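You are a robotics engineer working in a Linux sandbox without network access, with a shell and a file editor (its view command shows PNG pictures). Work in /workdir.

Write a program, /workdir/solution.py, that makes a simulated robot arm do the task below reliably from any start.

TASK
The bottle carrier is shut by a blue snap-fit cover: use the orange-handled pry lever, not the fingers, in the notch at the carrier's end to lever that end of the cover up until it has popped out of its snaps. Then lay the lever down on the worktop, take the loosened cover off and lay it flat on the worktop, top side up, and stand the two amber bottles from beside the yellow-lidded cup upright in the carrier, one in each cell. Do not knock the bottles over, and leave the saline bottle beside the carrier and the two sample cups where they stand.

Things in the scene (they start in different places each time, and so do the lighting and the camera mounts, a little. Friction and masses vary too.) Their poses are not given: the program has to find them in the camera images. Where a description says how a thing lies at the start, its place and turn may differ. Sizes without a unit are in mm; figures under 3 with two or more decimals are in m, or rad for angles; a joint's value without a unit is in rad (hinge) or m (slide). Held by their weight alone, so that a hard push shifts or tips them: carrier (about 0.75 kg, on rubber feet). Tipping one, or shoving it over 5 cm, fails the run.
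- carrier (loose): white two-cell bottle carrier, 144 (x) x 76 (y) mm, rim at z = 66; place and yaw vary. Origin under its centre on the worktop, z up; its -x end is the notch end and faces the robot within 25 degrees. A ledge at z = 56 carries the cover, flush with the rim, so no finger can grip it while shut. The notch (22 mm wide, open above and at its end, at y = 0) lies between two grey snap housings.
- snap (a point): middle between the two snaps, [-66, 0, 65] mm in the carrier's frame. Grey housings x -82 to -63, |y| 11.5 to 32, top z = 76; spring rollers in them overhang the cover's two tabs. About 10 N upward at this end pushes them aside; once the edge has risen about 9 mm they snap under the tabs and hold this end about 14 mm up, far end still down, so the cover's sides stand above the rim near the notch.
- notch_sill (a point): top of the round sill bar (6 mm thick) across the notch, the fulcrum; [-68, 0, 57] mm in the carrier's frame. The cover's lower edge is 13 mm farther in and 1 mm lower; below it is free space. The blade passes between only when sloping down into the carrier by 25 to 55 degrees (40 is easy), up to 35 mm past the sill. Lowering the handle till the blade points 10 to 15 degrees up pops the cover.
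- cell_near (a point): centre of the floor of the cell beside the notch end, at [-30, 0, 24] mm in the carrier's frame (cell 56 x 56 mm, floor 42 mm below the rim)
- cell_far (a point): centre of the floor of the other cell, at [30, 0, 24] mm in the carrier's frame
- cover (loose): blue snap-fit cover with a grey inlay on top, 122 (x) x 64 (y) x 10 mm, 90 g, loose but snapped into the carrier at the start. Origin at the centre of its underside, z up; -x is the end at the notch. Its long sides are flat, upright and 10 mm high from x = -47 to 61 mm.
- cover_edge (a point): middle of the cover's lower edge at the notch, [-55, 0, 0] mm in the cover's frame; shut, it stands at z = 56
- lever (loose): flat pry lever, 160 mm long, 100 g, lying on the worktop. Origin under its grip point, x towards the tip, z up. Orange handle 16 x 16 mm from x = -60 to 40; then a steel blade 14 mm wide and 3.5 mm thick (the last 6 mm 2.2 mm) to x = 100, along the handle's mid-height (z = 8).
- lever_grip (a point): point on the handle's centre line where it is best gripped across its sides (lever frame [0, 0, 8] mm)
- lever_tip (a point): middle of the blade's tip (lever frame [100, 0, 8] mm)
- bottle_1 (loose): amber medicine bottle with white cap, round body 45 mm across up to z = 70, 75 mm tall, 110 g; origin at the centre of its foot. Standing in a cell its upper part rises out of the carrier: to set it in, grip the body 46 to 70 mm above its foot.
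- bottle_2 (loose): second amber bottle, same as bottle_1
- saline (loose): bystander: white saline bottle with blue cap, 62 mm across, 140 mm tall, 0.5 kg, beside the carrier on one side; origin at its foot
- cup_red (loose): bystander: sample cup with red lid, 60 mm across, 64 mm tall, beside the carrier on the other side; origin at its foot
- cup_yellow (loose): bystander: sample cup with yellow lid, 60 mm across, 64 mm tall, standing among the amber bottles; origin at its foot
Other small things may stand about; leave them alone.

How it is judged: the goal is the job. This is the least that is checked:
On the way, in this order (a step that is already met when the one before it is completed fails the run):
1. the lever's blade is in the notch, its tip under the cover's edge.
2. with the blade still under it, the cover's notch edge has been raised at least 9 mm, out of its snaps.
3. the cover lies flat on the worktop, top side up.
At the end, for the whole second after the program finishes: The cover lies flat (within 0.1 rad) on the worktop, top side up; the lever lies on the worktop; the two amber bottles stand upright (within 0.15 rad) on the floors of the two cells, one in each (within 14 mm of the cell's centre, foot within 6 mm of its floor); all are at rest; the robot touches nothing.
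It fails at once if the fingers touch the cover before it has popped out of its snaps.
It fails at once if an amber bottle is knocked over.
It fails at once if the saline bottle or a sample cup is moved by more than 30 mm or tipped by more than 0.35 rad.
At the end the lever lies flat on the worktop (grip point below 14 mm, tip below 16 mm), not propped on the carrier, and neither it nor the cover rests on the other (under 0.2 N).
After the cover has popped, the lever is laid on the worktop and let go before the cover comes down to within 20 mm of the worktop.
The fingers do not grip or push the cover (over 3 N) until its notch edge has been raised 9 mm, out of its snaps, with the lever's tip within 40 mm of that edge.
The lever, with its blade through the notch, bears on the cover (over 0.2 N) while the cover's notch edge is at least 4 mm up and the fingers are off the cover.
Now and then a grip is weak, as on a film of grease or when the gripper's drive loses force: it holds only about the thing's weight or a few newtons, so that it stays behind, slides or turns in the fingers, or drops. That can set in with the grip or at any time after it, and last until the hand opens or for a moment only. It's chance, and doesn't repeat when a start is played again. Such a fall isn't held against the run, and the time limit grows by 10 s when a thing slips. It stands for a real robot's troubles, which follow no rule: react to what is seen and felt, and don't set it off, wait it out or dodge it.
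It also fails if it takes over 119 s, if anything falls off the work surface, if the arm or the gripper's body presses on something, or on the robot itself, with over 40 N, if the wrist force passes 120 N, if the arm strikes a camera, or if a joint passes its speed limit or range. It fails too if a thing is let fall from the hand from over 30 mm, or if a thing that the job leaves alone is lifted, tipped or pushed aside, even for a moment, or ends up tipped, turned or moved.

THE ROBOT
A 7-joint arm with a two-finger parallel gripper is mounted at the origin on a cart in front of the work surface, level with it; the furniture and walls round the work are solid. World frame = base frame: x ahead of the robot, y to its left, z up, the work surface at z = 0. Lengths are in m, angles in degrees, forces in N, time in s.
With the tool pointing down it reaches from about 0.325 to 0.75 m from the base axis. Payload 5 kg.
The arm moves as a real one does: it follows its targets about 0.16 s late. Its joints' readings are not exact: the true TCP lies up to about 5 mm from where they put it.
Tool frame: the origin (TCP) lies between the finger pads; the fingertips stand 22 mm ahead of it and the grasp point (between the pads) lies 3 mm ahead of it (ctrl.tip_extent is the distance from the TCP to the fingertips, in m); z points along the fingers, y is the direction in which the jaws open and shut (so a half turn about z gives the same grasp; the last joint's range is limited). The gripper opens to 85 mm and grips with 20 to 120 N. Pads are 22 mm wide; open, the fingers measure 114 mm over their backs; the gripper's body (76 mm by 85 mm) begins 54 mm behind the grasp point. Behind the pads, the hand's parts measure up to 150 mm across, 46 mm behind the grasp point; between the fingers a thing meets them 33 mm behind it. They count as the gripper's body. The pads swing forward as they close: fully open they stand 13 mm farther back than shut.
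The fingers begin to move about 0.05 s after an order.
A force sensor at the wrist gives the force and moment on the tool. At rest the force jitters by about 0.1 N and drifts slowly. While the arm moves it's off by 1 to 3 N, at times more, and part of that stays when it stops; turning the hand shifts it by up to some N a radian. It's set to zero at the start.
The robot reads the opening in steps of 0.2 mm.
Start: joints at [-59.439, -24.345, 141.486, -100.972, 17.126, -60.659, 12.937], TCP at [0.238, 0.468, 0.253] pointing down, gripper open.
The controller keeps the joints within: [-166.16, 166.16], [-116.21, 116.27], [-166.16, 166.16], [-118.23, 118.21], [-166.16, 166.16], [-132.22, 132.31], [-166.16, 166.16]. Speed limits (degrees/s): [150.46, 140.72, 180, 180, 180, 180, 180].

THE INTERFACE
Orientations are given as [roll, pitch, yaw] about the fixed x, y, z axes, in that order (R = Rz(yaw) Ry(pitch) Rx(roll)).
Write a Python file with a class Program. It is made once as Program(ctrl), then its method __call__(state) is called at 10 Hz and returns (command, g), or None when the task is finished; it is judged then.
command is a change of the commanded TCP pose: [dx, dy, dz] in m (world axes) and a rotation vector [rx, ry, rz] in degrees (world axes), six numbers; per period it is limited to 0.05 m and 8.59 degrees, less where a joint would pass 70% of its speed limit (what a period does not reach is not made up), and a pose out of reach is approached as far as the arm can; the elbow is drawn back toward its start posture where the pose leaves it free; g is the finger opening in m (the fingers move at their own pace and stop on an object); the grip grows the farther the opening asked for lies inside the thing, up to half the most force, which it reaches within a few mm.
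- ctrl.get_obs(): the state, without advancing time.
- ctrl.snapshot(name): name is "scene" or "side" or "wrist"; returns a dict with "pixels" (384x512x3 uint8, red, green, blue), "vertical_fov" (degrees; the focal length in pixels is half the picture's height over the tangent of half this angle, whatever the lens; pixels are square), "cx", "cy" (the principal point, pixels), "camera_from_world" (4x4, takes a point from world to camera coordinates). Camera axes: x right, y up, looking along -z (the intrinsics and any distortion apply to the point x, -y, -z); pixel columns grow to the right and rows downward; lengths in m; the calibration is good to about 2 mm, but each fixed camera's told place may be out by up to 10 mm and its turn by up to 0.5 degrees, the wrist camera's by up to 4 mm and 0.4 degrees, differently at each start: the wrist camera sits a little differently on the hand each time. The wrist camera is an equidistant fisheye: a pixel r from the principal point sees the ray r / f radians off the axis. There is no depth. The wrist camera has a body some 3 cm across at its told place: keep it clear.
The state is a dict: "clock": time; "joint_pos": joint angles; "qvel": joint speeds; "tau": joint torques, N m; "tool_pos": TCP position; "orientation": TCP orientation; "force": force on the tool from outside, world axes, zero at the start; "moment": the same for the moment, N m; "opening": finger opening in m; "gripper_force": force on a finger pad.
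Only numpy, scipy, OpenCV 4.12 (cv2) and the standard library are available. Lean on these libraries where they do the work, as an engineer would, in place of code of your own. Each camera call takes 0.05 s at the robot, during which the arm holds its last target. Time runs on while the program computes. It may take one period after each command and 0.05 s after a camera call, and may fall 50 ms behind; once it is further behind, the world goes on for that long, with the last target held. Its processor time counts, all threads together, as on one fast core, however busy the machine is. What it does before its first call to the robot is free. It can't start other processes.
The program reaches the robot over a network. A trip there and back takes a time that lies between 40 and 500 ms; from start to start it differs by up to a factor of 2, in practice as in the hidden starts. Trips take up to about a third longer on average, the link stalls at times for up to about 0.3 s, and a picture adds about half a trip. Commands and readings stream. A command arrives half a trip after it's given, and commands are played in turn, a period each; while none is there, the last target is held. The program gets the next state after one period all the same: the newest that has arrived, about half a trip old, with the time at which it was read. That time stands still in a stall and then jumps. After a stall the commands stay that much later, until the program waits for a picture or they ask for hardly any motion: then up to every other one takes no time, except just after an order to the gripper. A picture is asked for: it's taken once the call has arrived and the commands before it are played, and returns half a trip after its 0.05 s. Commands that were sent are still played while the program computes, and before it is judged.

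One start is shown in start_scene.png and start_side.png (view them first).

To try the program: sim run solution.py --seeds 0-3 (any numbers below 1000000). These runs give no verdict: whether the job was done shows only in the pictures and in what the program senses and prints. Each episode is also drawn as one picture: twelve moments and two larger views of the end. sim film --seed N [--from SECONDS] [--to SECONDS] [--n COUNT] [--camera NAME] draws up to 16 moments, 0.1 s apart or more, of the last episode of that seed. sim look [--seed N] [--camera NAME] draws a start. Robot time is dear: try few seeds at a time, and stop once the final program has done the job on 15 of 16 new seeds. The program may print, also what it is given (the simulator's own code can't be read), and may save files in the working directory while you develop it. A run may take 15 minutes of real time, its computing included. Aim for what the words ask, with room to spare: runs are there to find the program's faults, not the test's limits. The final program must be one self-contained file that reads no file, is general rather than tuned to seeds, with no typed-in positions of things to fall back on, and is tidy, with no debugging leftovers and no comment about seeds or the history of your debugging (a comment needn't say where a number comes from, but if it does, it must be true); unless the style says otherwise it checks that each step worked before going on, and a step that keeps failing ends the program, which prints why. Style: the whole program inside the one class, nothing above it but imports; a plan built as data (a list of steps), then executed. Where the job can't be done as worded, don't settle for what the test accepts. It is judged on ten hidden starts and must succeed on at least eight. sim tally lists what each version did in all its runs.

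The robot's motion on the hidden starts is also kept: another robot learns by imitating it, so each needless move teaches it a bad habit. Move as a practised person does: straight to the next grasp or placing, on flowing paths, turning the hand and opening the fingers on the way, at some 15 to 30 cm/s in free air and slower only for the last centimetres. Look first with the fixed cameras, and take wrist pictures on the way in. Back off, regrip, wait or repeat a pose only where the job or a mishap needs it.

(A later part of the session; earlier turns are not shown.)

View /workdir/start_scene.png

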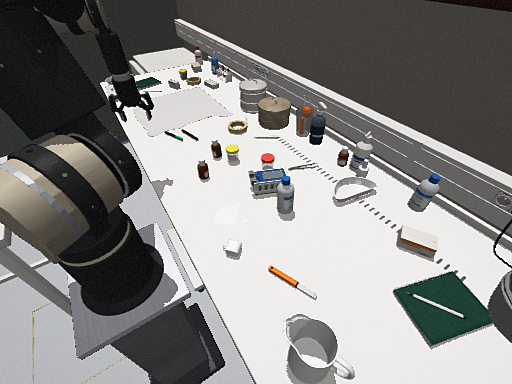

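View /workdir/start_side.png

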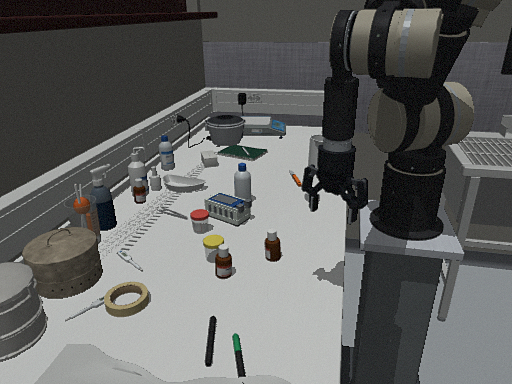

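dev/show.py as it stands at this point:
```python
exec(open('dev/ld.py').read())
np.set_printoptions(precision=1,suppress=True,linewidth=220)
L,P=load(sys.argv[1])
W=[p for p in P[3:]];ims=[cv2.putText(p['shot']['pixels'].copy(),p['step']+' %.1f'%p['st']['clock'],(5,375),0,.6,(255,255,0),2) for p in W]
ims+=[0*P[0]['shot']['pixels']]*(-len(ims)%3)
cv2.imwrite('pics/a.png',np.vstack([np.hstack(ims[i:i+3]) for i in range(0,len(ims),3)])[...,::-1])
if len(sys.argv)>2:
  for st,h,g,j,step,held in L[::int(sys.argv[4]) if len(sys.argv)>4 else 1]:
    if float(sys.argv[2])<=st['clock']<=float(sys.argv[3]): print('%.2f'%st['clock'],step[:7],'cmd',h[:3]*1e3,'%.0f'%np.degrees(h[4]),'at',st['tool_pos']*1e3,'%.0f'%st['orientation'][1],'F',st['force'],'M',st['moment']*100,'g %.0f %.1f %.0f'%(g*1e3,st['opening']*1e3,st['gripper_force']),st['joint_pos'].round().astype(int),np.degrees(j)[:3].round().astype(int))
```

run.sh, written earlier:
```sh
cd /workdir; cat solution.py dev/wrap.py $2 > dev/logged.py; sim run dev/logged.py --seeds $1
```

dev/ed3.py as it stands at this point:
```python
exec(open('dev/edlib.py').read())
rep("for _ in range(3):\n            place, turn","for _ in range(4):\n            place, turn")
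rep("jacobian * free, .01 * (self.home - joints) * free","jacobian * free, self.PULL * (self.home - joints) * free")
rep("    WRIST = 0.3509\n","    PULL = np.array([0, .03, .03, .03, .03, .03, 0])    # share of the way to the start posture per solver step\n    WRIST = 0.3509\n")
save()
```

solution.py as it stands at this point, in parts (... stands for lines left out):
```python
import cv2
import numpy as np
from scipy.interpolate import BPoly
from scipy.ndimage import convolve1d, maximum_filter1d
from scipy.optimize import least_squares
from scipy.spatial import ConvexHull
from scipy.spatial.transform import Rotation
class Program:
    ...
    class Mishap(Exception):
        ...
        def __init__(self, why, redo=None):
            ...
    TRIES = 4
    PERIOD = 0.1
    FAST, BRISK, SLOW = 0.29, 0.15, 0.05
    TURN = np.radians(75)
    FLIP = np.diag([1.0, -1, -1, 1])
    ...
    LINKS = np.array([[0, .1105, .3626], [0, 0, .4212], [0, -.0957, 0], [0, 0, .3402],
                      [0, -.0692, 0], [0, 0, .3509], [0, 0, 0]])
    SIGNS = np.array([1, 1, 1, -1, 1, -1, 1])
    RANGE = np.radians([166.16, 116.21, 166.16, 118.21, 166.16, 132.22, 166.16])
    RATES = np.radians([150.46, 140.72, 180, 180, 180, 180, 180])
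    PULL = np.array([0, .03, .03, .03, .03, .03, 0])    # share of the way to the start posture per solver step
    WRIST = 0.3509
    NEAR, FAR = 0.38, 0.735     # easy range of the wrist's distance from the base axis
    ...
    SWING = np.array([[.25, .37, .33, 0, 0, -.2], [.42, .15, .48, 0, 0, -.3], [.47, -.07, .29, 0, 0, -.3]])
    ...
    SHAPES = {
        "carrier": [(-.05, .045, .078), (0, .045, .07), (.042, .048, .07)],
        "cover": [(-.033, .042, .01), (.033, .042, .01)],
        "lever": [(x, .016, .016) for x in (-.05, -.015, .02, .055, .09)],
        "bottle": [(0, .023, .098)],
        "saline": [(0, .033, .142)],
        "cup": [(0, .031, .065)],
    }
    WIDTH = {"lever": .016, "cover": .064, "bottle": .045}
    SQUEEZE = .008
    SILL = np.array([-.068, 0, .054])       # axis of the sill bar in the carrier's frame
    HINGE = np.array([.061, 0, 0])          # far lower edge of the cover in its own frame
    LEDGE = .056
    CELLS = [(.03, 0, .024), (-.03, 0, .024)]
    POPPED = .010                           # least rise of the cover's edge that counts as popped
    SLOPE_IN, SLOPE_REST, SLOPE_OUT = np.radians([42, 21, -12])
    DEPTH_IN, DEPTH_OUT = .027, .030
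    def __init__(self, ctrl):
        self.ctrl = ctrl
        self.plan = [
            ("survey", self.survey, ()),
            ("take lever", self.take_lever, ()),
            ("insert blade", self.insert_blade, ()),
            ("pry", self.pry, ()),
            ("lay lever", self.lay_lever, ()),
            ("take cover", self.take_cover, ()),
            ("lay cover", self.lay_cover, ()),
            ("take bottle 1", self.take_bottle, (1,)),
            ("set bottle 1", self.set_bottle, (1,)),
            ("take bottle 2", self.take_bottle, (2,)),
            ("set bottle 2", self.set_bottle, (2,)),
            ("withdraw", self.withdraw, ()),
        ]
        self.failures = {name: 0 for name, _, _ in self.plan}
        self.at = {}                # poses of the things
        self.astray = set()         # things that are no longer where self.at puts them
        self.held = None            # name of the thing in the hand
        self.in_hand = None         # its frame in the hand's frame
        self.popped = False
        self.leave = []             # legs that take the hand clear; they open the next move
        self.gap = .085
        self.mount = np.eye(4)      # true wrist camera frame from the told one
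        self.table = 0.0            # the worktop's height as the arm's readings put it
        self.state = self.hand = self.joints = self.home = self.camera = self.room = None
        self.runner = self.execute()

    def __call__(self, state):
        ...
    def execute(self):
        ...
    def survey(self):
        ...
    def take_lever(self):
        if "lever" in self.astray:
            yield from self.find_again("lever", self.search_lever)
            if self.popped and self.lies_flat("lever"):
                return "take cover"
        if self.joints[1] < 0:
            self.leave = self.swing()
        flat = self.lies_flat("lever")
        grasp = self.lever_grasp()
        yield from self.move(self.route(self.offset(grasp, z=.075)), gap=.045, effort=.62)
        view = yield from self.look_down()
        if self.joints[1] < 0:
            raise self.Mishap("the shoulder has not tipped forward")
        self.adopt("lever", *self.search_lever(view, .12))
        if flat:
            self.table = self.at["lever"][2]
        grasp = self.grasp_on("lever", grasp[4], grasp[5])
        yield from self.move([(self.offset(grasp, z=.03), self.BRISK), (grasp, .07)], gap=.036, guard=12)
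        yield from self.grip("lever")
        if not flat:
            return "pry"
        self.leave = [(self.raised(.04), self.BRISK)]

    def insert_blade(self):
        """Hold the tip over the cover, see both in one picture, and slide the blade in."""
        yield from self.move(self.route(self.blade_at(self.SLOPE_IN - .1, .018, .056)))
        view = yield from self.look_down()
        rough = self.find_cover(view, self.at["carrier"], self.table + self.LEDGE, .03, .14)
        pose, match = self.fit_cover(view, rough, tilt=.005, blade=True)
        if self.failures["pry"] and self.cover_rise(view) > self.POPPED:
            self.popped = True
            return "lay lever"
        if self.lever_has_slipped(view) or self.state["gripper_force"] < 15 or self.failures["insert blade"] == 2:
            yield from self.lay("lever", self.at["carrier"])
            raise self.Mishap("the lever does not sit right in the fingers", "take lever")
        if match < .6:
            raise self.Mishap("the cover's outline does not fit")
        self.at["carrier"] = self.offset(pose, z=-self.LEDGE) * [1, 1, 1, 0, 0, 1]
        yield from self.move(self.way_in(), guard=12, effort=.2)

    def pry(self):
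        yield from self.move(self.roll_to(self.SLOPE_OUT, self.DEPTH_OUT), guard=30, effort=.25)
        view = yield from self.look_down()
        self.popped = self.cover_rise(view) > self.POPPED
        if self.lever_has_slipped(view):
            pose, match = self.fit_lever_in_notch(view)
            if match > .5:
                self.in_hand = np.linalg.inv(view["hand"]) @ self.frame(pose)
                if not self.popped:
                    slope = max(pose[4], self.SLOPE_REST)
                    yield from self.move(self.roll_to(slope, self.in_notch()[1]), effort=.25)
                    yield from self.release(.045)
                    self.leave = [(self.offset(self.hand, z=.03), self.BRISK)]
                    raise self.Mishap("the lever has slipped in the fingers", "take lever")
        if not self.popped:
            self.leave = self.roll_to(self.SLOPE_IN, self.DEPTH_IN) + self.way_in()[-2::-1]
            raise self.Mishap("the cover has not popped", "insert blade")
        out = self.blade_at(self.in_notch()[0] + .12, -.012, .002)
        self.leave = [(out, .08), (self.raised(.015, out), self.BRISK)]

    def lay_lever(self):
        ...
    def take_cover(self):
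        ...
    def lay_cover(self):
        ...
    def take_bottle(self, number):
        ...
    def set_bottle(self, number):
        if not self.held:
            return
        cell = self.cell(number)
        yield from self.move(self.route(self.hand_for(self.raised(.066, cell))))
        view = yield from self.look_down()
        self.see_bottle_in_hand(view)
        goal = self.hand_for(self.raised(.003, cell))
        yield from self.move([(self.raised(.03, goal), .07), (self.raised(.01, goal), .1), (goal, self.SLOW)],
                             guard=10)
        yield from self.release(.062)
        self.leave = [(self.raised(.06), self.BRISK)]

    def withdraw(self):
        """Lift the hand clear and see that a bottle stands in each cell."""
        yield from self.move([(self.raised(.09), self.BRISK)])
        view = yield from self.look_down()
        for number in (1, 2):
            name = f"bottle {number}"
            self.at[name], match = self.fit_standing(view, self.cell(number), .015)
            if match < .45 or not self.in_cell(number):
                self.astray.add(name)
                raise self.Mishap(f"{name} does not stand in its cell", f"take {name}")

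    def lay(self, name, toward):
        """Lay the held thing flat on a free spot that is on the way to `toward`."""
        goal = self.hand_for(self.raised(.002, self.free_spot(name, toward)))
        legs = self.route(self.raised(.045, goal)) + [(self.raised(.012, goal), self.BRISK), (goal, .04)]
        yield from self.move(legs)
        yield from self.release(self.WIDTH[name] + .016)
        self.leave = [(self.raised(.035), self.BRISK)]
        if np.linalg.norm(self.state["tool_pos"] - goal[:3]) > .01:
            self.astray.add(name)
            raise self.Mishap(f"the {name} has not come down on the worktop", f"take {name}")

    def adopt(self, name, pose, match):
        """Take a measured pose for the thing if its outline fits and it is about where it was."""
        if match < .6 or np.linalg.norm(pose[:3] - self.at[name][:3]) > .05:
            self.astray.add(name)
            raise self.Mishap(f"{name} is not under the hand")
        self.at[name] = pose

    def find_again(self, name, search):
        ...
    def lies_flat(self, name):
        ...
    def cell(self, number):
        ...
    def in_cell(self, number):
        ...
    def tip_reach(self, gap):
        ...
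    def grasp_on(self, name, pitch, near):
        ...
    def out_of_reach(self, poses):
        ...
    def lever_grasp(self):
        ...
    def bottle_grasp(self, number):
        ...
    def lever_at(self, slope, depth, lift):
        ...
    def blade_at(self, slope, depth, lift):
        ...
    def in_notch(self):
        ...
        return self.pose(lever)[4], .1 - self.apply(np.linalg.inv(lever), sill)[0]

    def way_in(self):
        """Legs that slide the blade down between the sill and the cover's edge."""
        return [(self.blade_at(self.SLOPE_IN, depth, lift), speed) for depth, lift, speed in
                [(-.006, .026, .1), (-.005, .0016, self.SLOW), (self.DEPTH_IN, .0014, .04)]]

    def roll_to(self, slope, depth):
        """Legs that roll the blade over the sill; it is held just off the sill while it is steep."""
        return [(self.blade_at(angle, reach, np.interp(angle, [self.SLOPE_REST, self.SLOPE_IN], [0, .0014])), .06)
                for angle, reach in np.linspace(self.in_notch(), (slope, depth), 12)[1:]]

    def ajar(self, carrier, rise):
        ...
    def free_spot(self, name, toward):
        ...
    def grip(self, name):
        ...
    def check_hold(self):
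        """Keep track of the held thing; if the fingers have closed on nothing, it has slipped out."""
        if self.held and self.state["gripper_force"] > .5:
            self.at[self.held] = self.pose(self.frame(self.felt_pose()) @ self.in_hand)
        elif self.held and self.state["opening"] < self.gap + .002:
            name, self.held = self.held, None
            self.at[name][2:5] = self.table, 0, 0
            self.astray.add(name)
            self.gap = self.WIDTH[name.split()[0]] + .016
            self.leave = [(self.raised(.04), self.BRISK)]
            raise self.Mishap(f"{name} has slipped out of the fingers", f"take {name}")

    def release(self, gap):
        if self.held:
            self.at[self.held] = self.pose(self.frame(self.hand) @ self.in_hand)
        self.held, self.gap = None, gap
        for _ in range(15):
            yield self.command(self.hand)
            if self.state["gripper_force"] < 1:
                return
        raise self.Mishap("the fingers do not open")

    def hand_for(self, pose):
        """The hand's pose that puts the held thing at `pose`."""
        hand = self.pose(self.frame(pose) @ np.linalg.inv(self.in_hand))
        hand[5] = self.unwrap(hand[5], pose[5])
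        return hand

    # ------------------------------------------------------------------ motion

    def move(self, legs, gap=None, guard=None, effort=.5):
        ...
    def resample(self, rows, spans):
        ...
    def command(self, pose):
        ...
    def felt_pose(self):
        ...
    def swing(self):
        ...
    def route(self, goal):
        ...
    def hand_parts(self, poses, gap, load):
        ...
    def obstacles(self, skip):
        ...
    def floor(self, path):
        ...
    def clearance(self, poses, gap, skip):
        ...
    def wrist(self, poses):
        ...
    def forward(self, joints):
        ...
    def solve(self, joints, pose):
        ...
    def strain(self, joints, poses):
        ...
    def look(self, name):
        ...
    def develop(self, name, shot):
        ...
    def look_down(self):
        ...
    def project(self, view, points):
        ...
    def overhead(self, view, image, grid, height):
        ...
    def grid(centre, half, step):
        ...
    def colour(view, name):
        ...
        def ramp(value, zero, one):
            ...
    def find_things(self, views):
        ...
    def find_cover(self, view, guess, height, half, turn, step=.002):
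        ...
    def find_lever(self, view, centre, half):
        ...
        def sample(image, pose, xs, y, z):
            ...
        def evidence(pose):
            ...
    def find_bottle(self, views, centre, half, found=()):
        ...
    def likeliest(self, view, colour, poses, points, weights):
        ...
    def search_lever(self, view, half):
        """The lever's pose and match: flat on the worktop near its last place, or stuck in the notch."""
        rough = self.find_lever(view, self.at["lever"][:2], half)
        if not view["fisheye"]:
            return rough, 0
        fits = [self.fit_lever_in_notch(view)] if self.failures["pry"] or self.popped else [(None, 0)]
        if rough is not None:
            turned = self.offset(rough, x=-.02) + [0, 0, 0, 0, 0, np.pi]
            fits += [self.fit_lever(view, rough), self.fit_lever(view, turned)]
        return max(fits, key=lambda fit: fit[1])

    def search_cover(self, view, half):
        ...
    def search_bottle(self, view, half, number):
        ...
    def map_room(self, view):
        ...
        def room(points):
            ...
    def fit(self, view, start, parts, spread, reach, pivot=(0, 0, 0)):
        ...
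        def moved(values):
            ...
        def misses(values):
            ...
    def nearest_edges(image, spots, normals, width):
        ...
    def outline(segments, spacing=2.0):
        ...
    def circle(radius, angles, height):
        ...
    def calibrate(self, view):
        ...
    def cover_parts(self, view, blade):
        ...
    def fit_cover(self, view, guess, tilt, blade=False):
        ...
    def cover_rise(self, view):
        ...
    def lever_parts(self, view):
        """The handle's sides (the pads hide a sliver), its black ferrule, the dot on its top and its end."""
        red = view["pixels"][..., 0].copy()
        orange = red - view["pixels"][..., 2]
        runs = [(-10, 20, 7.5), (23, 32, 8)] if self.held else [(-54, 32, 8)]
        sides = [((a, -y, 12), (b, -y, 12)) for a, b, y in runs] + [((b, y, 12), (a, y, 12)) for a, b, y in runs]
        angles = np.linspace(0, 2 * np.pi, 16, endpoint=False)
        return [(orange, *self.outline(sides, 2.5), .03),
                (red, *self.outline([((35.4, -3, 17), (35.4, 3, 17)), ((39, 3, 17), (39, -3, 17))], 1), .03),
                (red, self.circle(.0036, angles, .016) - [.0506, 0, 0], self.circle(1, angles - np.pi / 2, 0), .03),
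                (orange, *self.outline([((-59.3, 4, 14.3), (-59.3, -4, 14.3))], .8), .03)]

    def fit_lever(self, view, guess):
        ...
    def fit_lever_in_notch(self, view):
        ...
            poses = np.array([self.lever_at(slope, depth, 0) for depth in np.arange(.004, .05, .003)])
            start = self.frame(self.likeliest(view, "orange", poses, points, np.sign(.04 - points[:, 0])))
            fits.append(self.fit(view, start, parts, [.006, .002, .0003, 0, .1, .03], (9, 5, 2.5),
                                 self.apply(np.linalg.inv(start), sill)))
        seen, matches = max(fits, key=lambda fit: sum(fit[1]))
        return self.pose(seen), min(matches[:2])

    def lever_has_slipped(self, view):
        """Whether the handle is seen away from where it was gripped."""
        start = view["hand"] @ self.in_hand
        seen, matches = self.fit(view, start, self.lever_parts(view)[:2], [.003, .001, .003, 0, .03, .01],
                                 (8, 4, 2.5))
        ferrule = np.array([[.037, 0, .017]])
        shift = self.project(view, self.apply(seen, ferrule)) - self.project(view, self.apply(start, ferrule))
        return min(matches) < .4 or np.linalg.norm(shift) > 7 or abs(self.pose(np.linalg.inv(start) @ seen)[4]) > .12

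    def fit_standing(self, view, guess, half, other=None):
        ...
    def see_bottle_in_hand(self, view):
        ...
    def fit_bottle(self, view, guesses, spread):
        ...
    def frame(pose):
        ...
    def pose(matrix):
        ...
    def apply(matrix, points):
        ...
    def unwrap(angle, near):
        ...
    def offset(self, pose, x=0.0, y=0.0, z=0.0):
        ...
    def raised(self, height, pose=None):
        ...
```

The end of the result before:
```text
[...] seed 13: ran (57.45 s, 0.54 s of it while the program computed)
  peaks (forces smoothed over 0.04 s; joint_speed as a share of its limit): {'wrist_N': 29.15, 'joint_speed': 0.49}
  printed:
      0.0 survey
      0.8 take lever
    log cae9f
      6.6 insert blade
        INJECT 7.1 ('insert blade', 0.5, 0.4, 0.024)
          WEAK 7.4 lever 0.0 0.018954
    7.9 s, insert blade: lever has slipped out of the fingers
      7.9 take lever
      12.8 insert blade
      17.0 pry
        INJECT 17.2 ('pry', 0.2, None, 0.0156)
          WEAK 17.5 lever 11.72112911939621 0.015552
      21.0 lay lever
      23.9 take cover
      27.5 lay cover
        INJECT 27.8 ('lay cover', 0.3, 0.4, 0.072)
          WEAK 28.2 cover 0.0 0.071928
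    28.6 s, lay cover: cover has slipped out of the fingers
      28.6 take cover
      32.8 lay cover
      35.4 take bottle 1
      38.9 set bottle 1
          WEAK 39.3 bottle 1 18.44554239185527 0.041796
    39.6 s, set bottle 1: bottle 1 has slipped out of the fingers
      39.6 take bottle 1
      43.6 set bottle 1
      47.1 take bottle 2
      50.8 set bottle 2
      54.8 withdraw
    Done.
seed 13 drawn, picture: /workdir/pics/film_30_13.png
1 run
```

```bash
cd /workdir && cat > dev/t18.py <<'EOF'
exec(open('dev/ld.py').read())
for tag in '1f0e5 cae9f da940 1e1b9 7d207 9aaf5 ff26f def77 81c52 d1327 f7e23'.split():
    L,P=load(tag);q=[q for q in P if q['step']=='take lever'][0];p,v=restore(q);a,m=p.search_lever(v,.12);parts=p.lever_parts(v);sp=[.005,.005,.004,0,0,.05]
    z=[p.fit(v,p.frame(a),[parts[i] for i in ii],sp,(2.5,2))[0][2,3]*1e3 for ii in((0,1,2),(0,1,3),(1,2),(1,3))]
    q=[q for q in P if q['step']=='take cover'][0];p,v=restore(q);c,m=p.fit_cover(v,p.at['cover'],.03)
    print(tag,np.array([a[2]*1e3,*z]),'cover',round((p.offset(c,x=.061)[2]-.056)*1e3,1),'rise',round(np.sin(c[4])*116,1))
EOF
python3 dev/t18.py; (cat dev/inj.py; echo "FAULTS=[('pry',.1,None,.0164),('lay lever',.0,.4,.024),('lay cover',1.0,.4,.072),('set bottle 1',2.7,.4,.053)]") > dev/i1.py; bash dev/run.sh 12 dev/i1.py
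```

```text
1f0e5 [3.51 3.02 3.36 3.91 3.94] cover 1.5 rise 12.7
cae9f [2.37 2.04 2.36 2.5  2.62] cover 2.1 rise 12.1
da940 [0.96 0.36 0.84 1.41 1.48] cover -0.1 rise 12.6
1e1b9 [3.27 2.45 3.23 3.5  3.91] cover 1.6 rise 12.7
7d207 [3.28 2.78 3.   4.11 3.7 ] cover 2.1 rise 12.1
9aaf5 [4.16 3.37 3.84 4.77 4.76] cover 1.6 rise 12.4
ff26f [3.21 1.94 3.14 3.58 4.13] cover 1.5 rise 12.0
def77 [3.58 2.94 3.29 4.48 4.15] cover 2.4 rise 11.8
81c52 [5.46 4.44 5.1  6.17 6.16] cover 2.2 rise 12.4
d1327 [3.81 3.   3.66 4.29 4.4 ] cover 2.2 rise 12.3
f7e23 [3.39 2.52 3.21 3.85 4.  ] cover 2.3 rise 11.5
seed 12: ran (46.13 s, 0.35 s of it while the program computed)
  peaks (forces smoothed over 0.04 s; joint_speed as a share of its limit): {'wrist_N': 29.66, 'joint_speed': 0.5}
  printed:
      0.0 survey
      1.1 take lever
    log ff26f
      8.1 insert blade
      13.8 pry
        INJECT 13.9 ('pry', 0.1, None, 0.0164)
          WEAK 14.4 lever 0.0 0.016281
      17.8 lay lever
      20.0 take cover
      23.8 lay cover
      26.6 take bottle 1
      30.3 set bottle 1
      34.4 take bottle 2
      38.9 set bottle 2
      43.3 withdraw
    Done.
seed 12 drawn, picture: /workdir/pics/film_31_12.png
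1 run
```

```bash
cd /workdir && sed -i 's/((35.4, -3, 17), (35.4, 3, 17)), ((39, 3, 17), (39, -3, 17))/((35.7, -3, 17), (35.7, 3, 17)), ((39.3, 3, 17), (39.3, -3, 17))/; s/\[.0506, 0, 0\]/[.051, 0, 0]/; s/-59.3, /-59.9, /g' solution.py; python3 dev/t18.py | cut -c1-70; python3 dev/show.py ff26f 13.5 20.5 2 | cut -c1-150
```

View /workdir/pics/a.png

```text
1f0e5 [1.91 1.67 1.72 2.38 2.13] cover 1.5 rise 12.7
cae9f [0.76 0.74 0.68 0.94 0.77] cover 2.1 rise 12.1
da940 [-0.84 -1.21 -1.   -0.3  -0.51] cover -0.1 rise 12.6
1e1b9 [1.61 1.05 1.5  1.93 2.06] cover 1.6 rise 12.7
7d207 [1.5  1.3  1.2  2.47 1.76] cover 2.1 rise 12.1
9aaf5 [2.41 1.9  2.03 3.16 2.85] cover 1.6 rise 12.4
ff26f [1.8  0.88 1.59 2.38 2.48] cover 1.2 rise 12.5
def77 [1.88 1.47 1.53 2.91 2.3 ] cover 2.4 rise 11.8
81c52 [3.77 3.   3.36 4.62 4.34] cover 2.2 rise 12.4
d1327 [2.05 1.45 1.85 2.64 2.49] cover 2.2 rise 12.3
f7e23 [1.7  1.07 1.46 2.3  2.16] cover 2.3 rise 11.5
13.57 insert  cmd [393.3 167.6 115.3] 52 at [386.3 169.1 122.3] 51 F [ 0.9 -0.3  0.9] M [-16.7 -69.9   3.8] g 8 14.1 59 [ -28   65   74  -85  -16 -101
13.78 pry cmd [391.8 168.  114.3] 50 at [390.7 168.4 117.5] 52 F [ 1.3 -0.3  2.4] M [-17.6 -64.8   6. ] g 8 14.1 59 [ -28   66   75  -84  -17 -102   6
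13.96 pry cmd [386.9 169.3 110.7] 45 at [392.7 168.  115.6] 52 F [ 1.7 -0.1  3. ] M [-16.2 -64.9   2.5] g 8 14.1 59 [ -28   66   75  -84  -18 -102   6
14.16 pry cmd [380.9 170.9 105.6] 38 at [393.3 168.1 115.6] 51 F [1.4 0.4 2.4] M [-13.2 -69.6   1.9] g 8 14.1 59 [ -28   66   75  -84  -18 -102   65] 
14.37 pry cmd [375.9 172.2 100.3] 31 at [389.3 169.8 111.7] 49 F [-0.4 -0.9  0. ] M [-13.5 -53.7   2.5] g 8 16.3 0 [-28  65  75 -87 -18 -99  66] [-28 
14.56 pry cmd [372.8 173.   96.4] 27 at [385.4 170.5 109.2] 44 F [ 1.1  1.  -0.5] M [-13.3 -46.9   3.5] g 8 16.3 0 [-30  61  76 -93 -19 -93  67] [-30 
14.77 pry cmd [371.2 173.5  94. ] 24 at [380.8 171.1 105.4] 37 F [-0.7  0.3 -0.1] M [-10.6 -42.3   1.9] g 8 16.3 0 [ -31   55   76 -102  -21  -84   68
14.97 pry cmd [369.9 173.8  91.9] 22 at [376.5 171.6 100.8] 31 F [-0.7 -1.1 -0.8] M [ -8.2 -38.1   2. ] g 8 16.3 0 [ -31   50   77 -109  -22  -76   70
15.17 pry cmd [368.6 174.1  89.6] 20 at [374.1 172.   97.7] 27 F [-1.6  1.4 -0.3] M [-10.9 -31.7   4.8] g 8 16.3 0 [ -31   46   77 -114  -23  -70   72
15.37 pry cmd [367.4 174.5  87.4] 17 at [372.1 172.5  94. ] 24 F [-0.2  0.2 -0.3] M [ -7.3 -30.3   2.1] g 8 16.3 0 [ -30   43   75 -117  -23  -66   72
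15.57 pry cmd [366.3 174.7  85.1] 15 at [370.2 172.4  91.1] 22 F [-0.3  0.7 -0.5] M [ -8.5 -28.2   3.4] g 8 16.3 0 [ -26   39   68 -118  -21  -61   69
15.78 pry cmd [365.3 175.   82.6] 12 at [369.5 173.   90. ] 19 F [-0.8  0.8 -0.5] M [ -7.3 -26.1   3.6] g 8 16.3 0 [ -20   35   60 -118  -18  -57   65
15.97 pry cmd [364.3 175.3  80. ] 10 at [368.5 173.8  87.9] 17 F [-0.2  0.5  0.8] M [ -5.1 -22.8   2.7] g 8 16.3 0 [ -14   33   52 -118  -16  -53   62
16.16 pry cmd [363.4 175.5  77.2] 7 at [367.7 174.5  85.6] 15 F [-0.1  0.1  0.3] M [ -2.8 -20.1   2.1] g 8 16.3 0 [  -8   31   45 -118  -14  -49   59]
16.37 pry cmd [362.6 175.7  74.3] 4 at [366.9 175.1  83.1] 12 F [-0.2  0.6  0.2] M [ -3.3 -18.5   2. ] g 8 16.3 0 [  -1   30   36 -118  -12  -46   57]
16.57 pry cmd [361.9 175.9  71.5] 2 at [366.  175.6  80.5] 9 F [0.1 1.5 0.3] M [ -4.9 -11.7   1.1] g 8 16.3 0 [   6   30   28 -118  -10  -42   55] [ 6
16.77 pry cmd [361.4 176.   68.7] -1 at [365.4 176.2  78.1] 7 F [-0.3  0.4  0.6] M [ -2.1 -10.3   2.3] g 8 16.3 0 [  14   30   20 -118   -8  -39   54]
16.97 pry cmd [361.2 176.1  67.2] -2 at [364.7 176.8  75.5] 4 F [-0.8  0.4  0.9] M [-1.5 -7.7  1.9] g 8 16.3 0 [  21   30   13 -118   -6  -35   52] [2
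17.15 pry cmd [361.1 176.1  67.1] -2 at [363.9 177.2  72.7] 1 F [-0.9 -0.5 -0.5] M [-2.4 -2.8  2.3] g 8 16.3 0 [  28   31    6 -118   -4  -32   51] [2
18.07 lay lev cmd [353.1 178.3  69.9] -0 at [362.9 176.7  67.8] -3 F [-0.7  0.4  0.1] M [-0.9 -0.4  2.2] g 8 16.3 0 [  39   34   -4 -118    1  -26   4
18.26 lay lev cmd [342.3 181.5  80.9] 3 at [362.5 177.   67.5] -3 F [-0.6  0.5  0.4] M [-2.5 -0.9  3.3] g 8 16.3 0 [  39   34   -4 -118    1  -26   49
18.44 lay lev cmd [338.2 188.2 108.9] 5 at [358.5 176.7  67.1] -2 F [0.  0.9 0.1] M [ 1.1 -2.5  2.8] g 8 16.3 0 [  38   34   -4 -118    1  -27   49] [
18.67 lay lev cmd [336.5 205.5 125.2] 7 at [343.3 175.5  70.3] 2 F [-0.7  0.2 -0.9] M [-3.2 -0.9  1.9] g 8 16.3 0 [  35   33   -1 -118    3  -31   46]
18.87 lay lev cmd [334.5 228.6 113.8] 10 at [336.1 178.2  86.9] 4 F [-0.2  0.6 -0.1] M [-2.7 -7.5  3.3] g 8 16.3 0 [  32   30    1 -116    4  -36   44
19.06 lay lev cmd [332.9 247.5  91.2] 13 at [334.3 189.4 113. ] 6 F [-0.6  1.3  1.4] M [-4.1 -8.4  2.4] g 8 16.3 0 [  31   28    4 -114    3  -43   40
19.27 lay lev cmd [332.2 255.   67. ] 14 at [334.4 210.4 124.1] 8 F [-0.5 -0.7 -0.7] M [ -1.4 -12.6   3.5] g 8 16.3 0 [  30   28    8 -111    1  -49  
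19.44 lay lev cmd [332.2 255.6  48.9] 14 at [331.8 228.7 110.3] 11 F [ 0.3 -0.   1.2] M [  5.3 -15.4   2.4] g 8 16.3 0 [  29   31   13 -108   -2  -52 
19.67 lay lev cmd [332.2 255.6  41.6] 14 at [327.8 245.9  82.4] 14 F [-0.6  0.2  1.1] M [  9.8 -16.8   1.3] g 8 16.3 0 [  29   35   18 -107   -7  -53 
19.85 lay lev cmd [332.2 255.6  39.8] 14 at [328.7 251.5  62.1] 14 F [-0.1  0.6 -0.5] M [ 10.3 -18.8   3.1] g 8 16.3 0 [  28   38   21 -107  -11  -52 
20.03 take co cmd [332.2 255.6  46.1] 14 at [331.1 253.4  48.5] 14 F [-0.5  2.   1. ] M [  8.3 -19.6   3.9] g 32 16.3 0 [  27   39   22 -107  -13  -50
20.27 take co cmd [338.2 254.4  69.5] 14 at [332.2 255.3  41.9] 14 F [0.7 0.2 0.8] M [  8.2 -15.6   1.1] g 85 16.3 0 [  26   40   23 -108  -14  -49   
20.46 take co cmd [365.  247.6 101.7] 12 at [332.4 255.8  40.8] 14 F [-0.5  0.2  0.5] M [ 11.1 -19.2   1.5] g 85 31.8 0 [  25   40   24 -108  -15  -49
```

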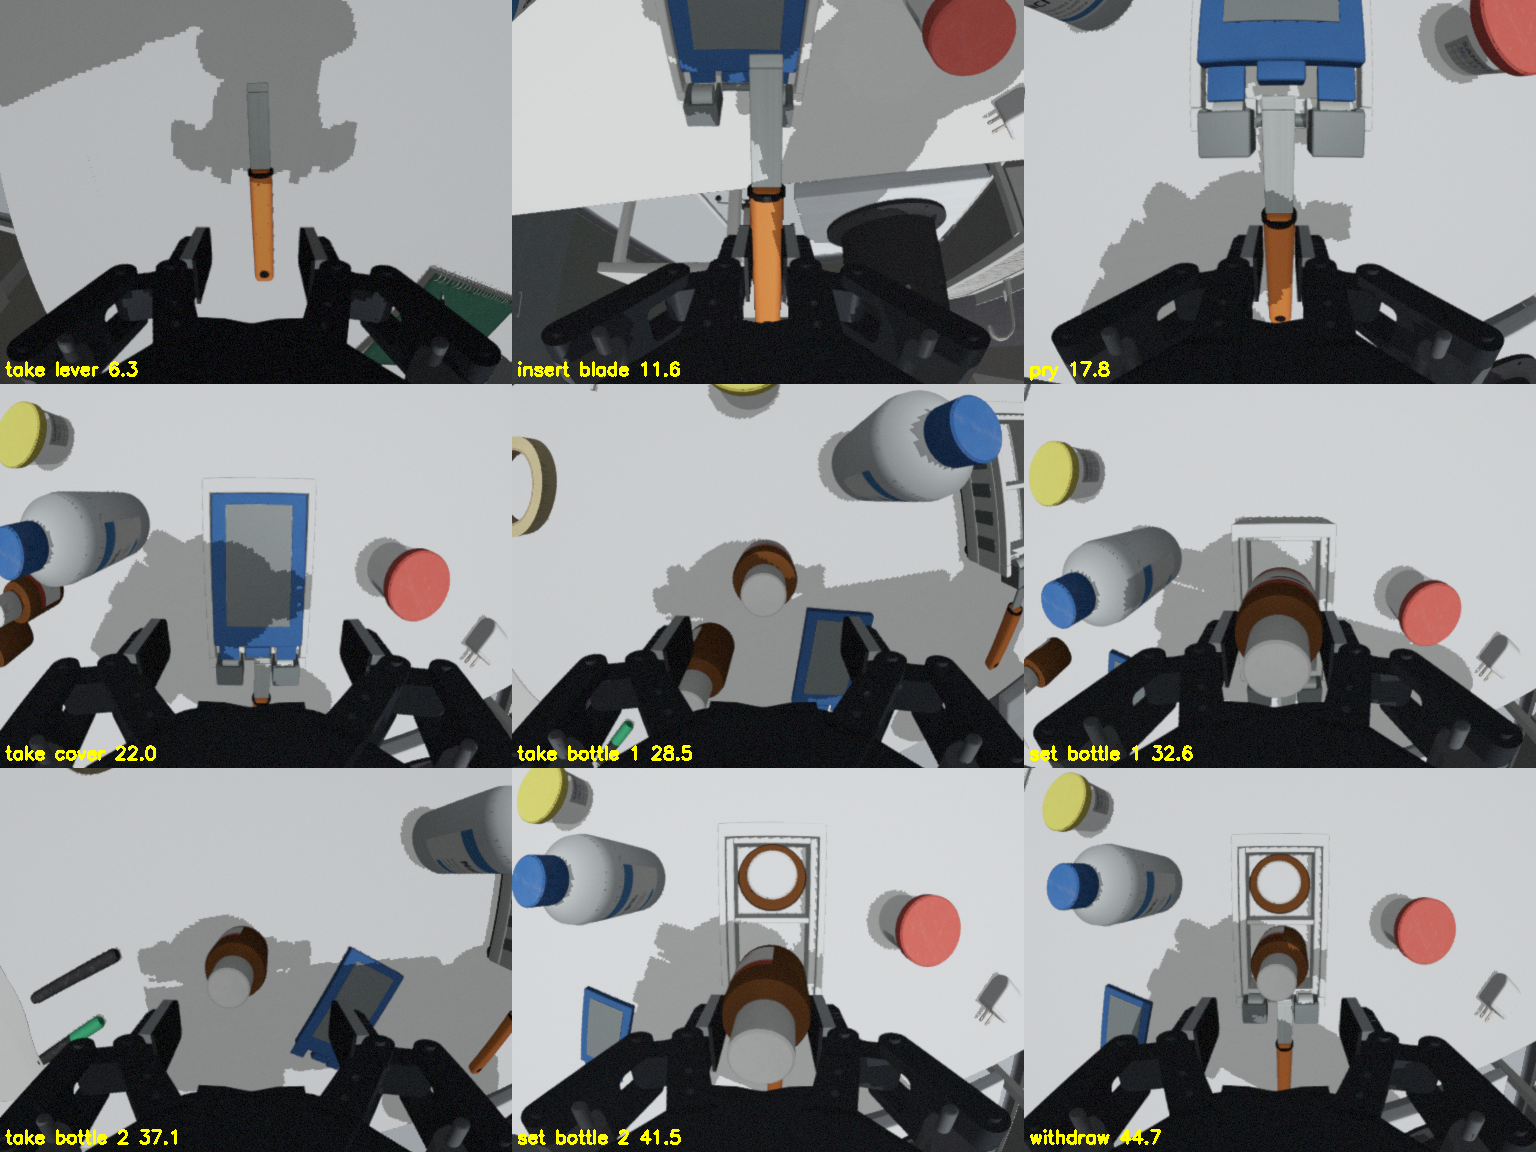

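```bash
cd /workdir && cat > dev/ed13.py <<'EOF'
exec(open('dev/edlib.py').read())
between("        yield from self.release(.062)\n","    def adopt(",'''        view = yield from self.release(.062)
        self.leave = [(self.raised(.06), self.BRISK)]
        name = f"bottle {number}"
        self.at[name], match = self.fit_standing(view, cell, .012)
        if match < .45 or not self.in_cell(number):
            raise self.strayed(name, "does not stand in its cell")

    def withdraw(self):
        yield from self.move([(self.raised(.08), self.BRISK)])

    def lay(self, name, toward):
        """Lay the held thing flat on a free spot that is on the way to `toward`, and see it lie there."""
        spot = self.free_spot(name, toward)
        goal = self.hand_for(self.raised(.002, spot))
        legs = self.route(self.raised(.045, goal)) + [(self.raised(.012, goal), self.BRISK), (goal, .04)]
        yield from self.move(legs)
        view = yield from self.release(self.WIDTH[name] + .016)
        self.leave = [(self.raised(.035), self.BRISK)]
        self.at[name] = spot
        if name == "lever":
            missing = self.lever_is_off(view, self.frame(spot))
        else:
            self.at[name], match = self.fit_cover(view, spot, .03)
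            missing = match < .5 or not self.lies_flat(name)
        if missing:
            raise self.strayed(name, "does not lie where it was laid")

    def strayed(self, name, why):
        """The mishap that has the thing looked for and taken again."""
        self.astray.add(name)
        return self.Mishap(f"{name} {why}", f"take {name}")

''')
rep('''            self.astray.add(name)
            raise self.Mishap(f"{name} is not under the hand")''','''            raise self.strayed(name, "is not under the hand")''')
rep('''            self.astray.add(name)
            self.gap = self.WIDTH''','''            self.gap = self.WIDTH''')
rep('''raise self.Mishap(f"{name} has slipped out of the fingers", f"take {name}")''','''raise self.strayed(name, "has slipped out of the fingers")''')
between("    def release(self, gap):","    def hand_for",'''    def release(self, gap):
        """Open the fingers, and return a wrist view taken as they let go."""
        self.held, self.gap = None, gap
        for _ in range(2):
            yield self.command(self.hand)
        view = yield from self.look_down()
        for _ in range(15):
            if self.state["gripper_force"] < 1:
                return view
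            yield self.command(self.hand)
        raise self.Mishap("the fingers do not open")

''')
rep('''    def lever_has_slipped(self, view):
        """Whether the handle is seen away from where it was gripped."""
        start = view["hand"] @ self.in_hand
''','''    def lever_is_off(self, view, start):
        """Whether the handle, seen from close by, lies away from the frame `start`."""
''')
rep('''        if self.lever_has_slipped(view) or self.state["gripper_force"] < 15 or self.failures["insert blade"] == 2:''','''        if (self.lever_is_off(view, view["hand"] @ self.in_hand) or self.state["gripper_force"] < 15
                or self.failures["insert blade"] == 2):''')
rep("if self.lever_has_slipped(view):",'''if self.lever_is_off(view, view["hand"] @ self.in_hand):''')
rep('''        out = self.blade_at(self.in_notch()[0] + .12, -.012, .002)
        self.leave = [(out, .08), (self.raised(.015, out), self.BRISK)]
''','''        self.leave = self.way_out()
''')
rep('''    def roll_to(''','''    def way_out(self):
        """Legs that draw the blade out from under the popped cover."""
        out = self.blade_at(max(self.in_notch()[0], self.SLOPE_OUT) + .12, -.012, .002)
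        return [(out, .08), (self.raised(.015, out), self.BRISK)]

    def roll_to(''')
rep('''        if not flat:
            return "pry"
        self.leave = [(self.raised(.04), self.BRISK)]
''','''        if not flat and not self.popped:
            return "pry"
        self.leave = [(self.raised(.04), self.BRISK)] if flat else self.way_out()
        return "lay lever" if self.popped else None
''')
rep('''self.failures["pry"] or self.popped else''','''self.failures["pry"] or self.popped else''')
save()
EOF
python3 dev/ed13.py; touch dev/verbose; (cat dev/inj.py; echo "FAULTS=[('pry',.1,2,.0164),('lay cover',1.0,.4,.072),('set bottle 1',2.5,.4,.053)]") > dev/i1.py; bash dev/run.sh 12 dev/i1.py
```

```text
seed 12: ran (53.35 s, 0.59 s of it while the program computed)
  peaks (forces smoothed over 0.04 s; joint_speed as a share of its limit): {'wrist_N': 47.52, 'joint_speed': 0.47}
  printed:
      0.0 survey
          fit [-0.2  1.5  2.9] [-0.  0.  0.] [1.] z 377.6
      1.1 take lever
    log ff26f
          fit [ 1.9 -0.2  1.6] [ 0.   0.  -0.3] [1. 1. 1. 1.] z 1.6
          fit [ 0.1 -0.   0.2] [ 0.  0. -0.] [1. 1. 1. 1.] z 1.8
          fit [ 12.3  -0.3 -20.6] [ 0.   0.  -0.4] [1.  0.5 0.  1. ] z -20.6
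          fit [ 0.3 -0.  -0.6] [0.  0.  0.1] [1.  0.5 0.  1. ] z -21.2
      8.1 insert blade
          fit [ 0.1  1.2 -0.1] [-0.  -0.   2.2] [1.] z 57.7
          fit [-1.   0.1 -0.4] [ 0.   1.4 -0. ] [0.97 1.  ] z 147.0
      13.8 pry
        INJECT 13.9 ('pry', 0.1, 2, 0.0164)
          WEAK 14.4 lever 0.0 0.016281
    16.4 s, pry: lever has slipped out of the fingers
      16.4 take lever
          fit [-0.2  2.2  9.6] [0.  5.8 0.9] [1. 1. 1. 1.] z 20.8
          fit [  0.9   2.3 -12.2] [ 0.  -7.2  0.9] [1. 1. 1. 1.] z 20.9
          fit [  0.1   2.3 -13.9] [ 0.  -8.5 -0.2] [0.53 1.   0.12 0.  ] z 38.6
          fit [ 11.6   2.3 -46.9] [  0.  -30.5   1. ] [1. 1. 1. 1.] z 22.1
          fit [ 27.    2.5 -66.9] [  0.  -46.9   1.1] [1.   1.   0.   0.08] z 13.9
          fit [ 26.3   2.3 -61.1] [ -0.  -40.   -0.6] [0.57 1.   0.06 0.  ] z 38.1
          fit [-10.6   0.4 -30.8] [ 0.   0.  -0.5] [0.9 1.  1.  0. ] z -29.0
          fit [-0.3  0.  -1.4] [0. 0. 0.] [0.86 1.   1.   1.  ] z -30.4
          fit [  5.8  -0.6 -32.5] [ 0.   0.  -0.3] [0.74 0.5  0.38 0.  ] z -30.6
          fit [ 0.9 -0.  -2.8] [0.  0.  0.1] [0.74 0.5  0.5  0.08] z -33.5
          fit [-2.2  2.4  0.9] [-0.   0.5  0.9] [1. 1. 0. 1.] z 12.1
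          fit [  0.1   2.3 -12.3] [ 0.  -7.3  1. ] [1. 1. 1. 1.] z 20.6
          fit [  8.1   2.4 -39.8] [ -0.  -24.7   1. ] [1. 1. 0. 1.] z 12.7
          fit [ 18.8   2.6 -53.5] [ -0.  -35.5   1.1] [0.97 0.06 0.   0.  ] z 14.2
          fit [-26.5   0.9 -57.1] [  0.  -36.9   0.2] [0.   0.   0.56 0.25] z 43.3
          fit [ -1.7  -0.6 -29.7] [  0.  -18.1   2.6] [0.31 0.88 0.06 0.25] z 79.5
          fit [ -4.8  -0.2 -15.5] [0.  0.  0.5] [0.82 1.   1.   0.  ] z -13.7
          fit [-0.1  0.  -0.7] [0. 0. 0.] [0.79 1.   1.   0.  ] z -14.4
          fit [ -0.1   0.3 -16.8] [0.  0.  0.4] [0.69 0.44 0.25 0.  ] z -15.0
          fit [ 0.2  0.1 -1.5] [ 0.   0.  -0.3] [0.71 0.5  0.25 0.  ] z -16.5
      21.4 pry
          fit [1.4 1.2 5.9] [0.  5.5 0.2] [1.] z 63.6
          fit [1.2 1.2 2.3] [0.  2.1 0.2] [1.] z 63.6
          fit [ 1.1  1.2 -1.4] [ 0.  -1.3  0.2] [1.] z 63.6
          fit [-1.1  0.1 -0.6] [ 0.   1.2 -0.1] [0.95 1.  ] z 36.9
      23.1 lay lever
          fit [-1.1  0.4 -4.9] [-0.  -1.9  1.1] [1. 1.] z -3.1
      26.0 take cover
          fit [-0.2  0.6 -1.3] [-0.1 -0.9  0.3] [1.] z 63.8
      29.7 lay cover
        INJECT 30.7 ('lay cover', 1.0, 0.4, 0.072)
          WEAK 31.1 cover 0.0 0.069984
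    31.6 s, lay cover: cover has slipped out of the fingers
      31.6 take cover
          fit [-0.1 -0.5 -0.5] [-1.4 -0.6  0.7] [1.] z 0.9
          fit [-18.9  20.5 -64.5] [-1.5 -0.7 -1.3] [1.] z 1.0
      33.5 take bottle 1
          fit [-0.3  3.8  0.2] [0. 0. 0.] [1. 1.] z 1.6
      37.3 set bottle 1
          fit [ 1.  -0.  -0.1] [0. 0. 0.] [0.69 1.  ] z 93.6
          fit [ 1.  -0.   6.8] [0. 0. 0.] [0.69 1.  ] z 93.5
          fit [ 1.  -0.1 13.8] [0. 0. 0.] [0.69 1.  ] z 93.5
          fit [ 0.9 -0.1 20.7] [0. 0. 0.] [0.69 1.  ] z 93.4
        INJECT 40.4 ('set bottle 1', 2.5, 0.4, 0.053)
          WEAK 40.8 bottle 1 0.0 0.049815
          fit [-6.7  0.6  0.5] [0. 0. 0.] [1. 1.] z 26.0
      41.7 take bottle 2
          fit [-4.5  3.   0.2] [0. 0. 0.] [1. 1.] z 1.6
      46.1 set bottle 2
          fit [1.6 0.4 0.8] [-0.  0. -0.] [0.81 0.88] z 93.6
          fit [1.6 0.4 7.8] [-0.  0. -0.] [0.81 0.88] z 93.6
          fit [ 1.5  0.4 14.7] [-0.  0. -0.] [0.81 0.88] z 93.4
          fit [ 1.5  0.4 21.6] [-0.  0. -0.] [0.81 0.94] z 93.4
          fit [-3.7  3.1  1.4] [0. 0. 0.] [1.   0.81] z 26.9
      50.9 withdraw
    Done.
seed 12 drawn, picture: /workdir/pics/film_32_12.png
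1 run
```

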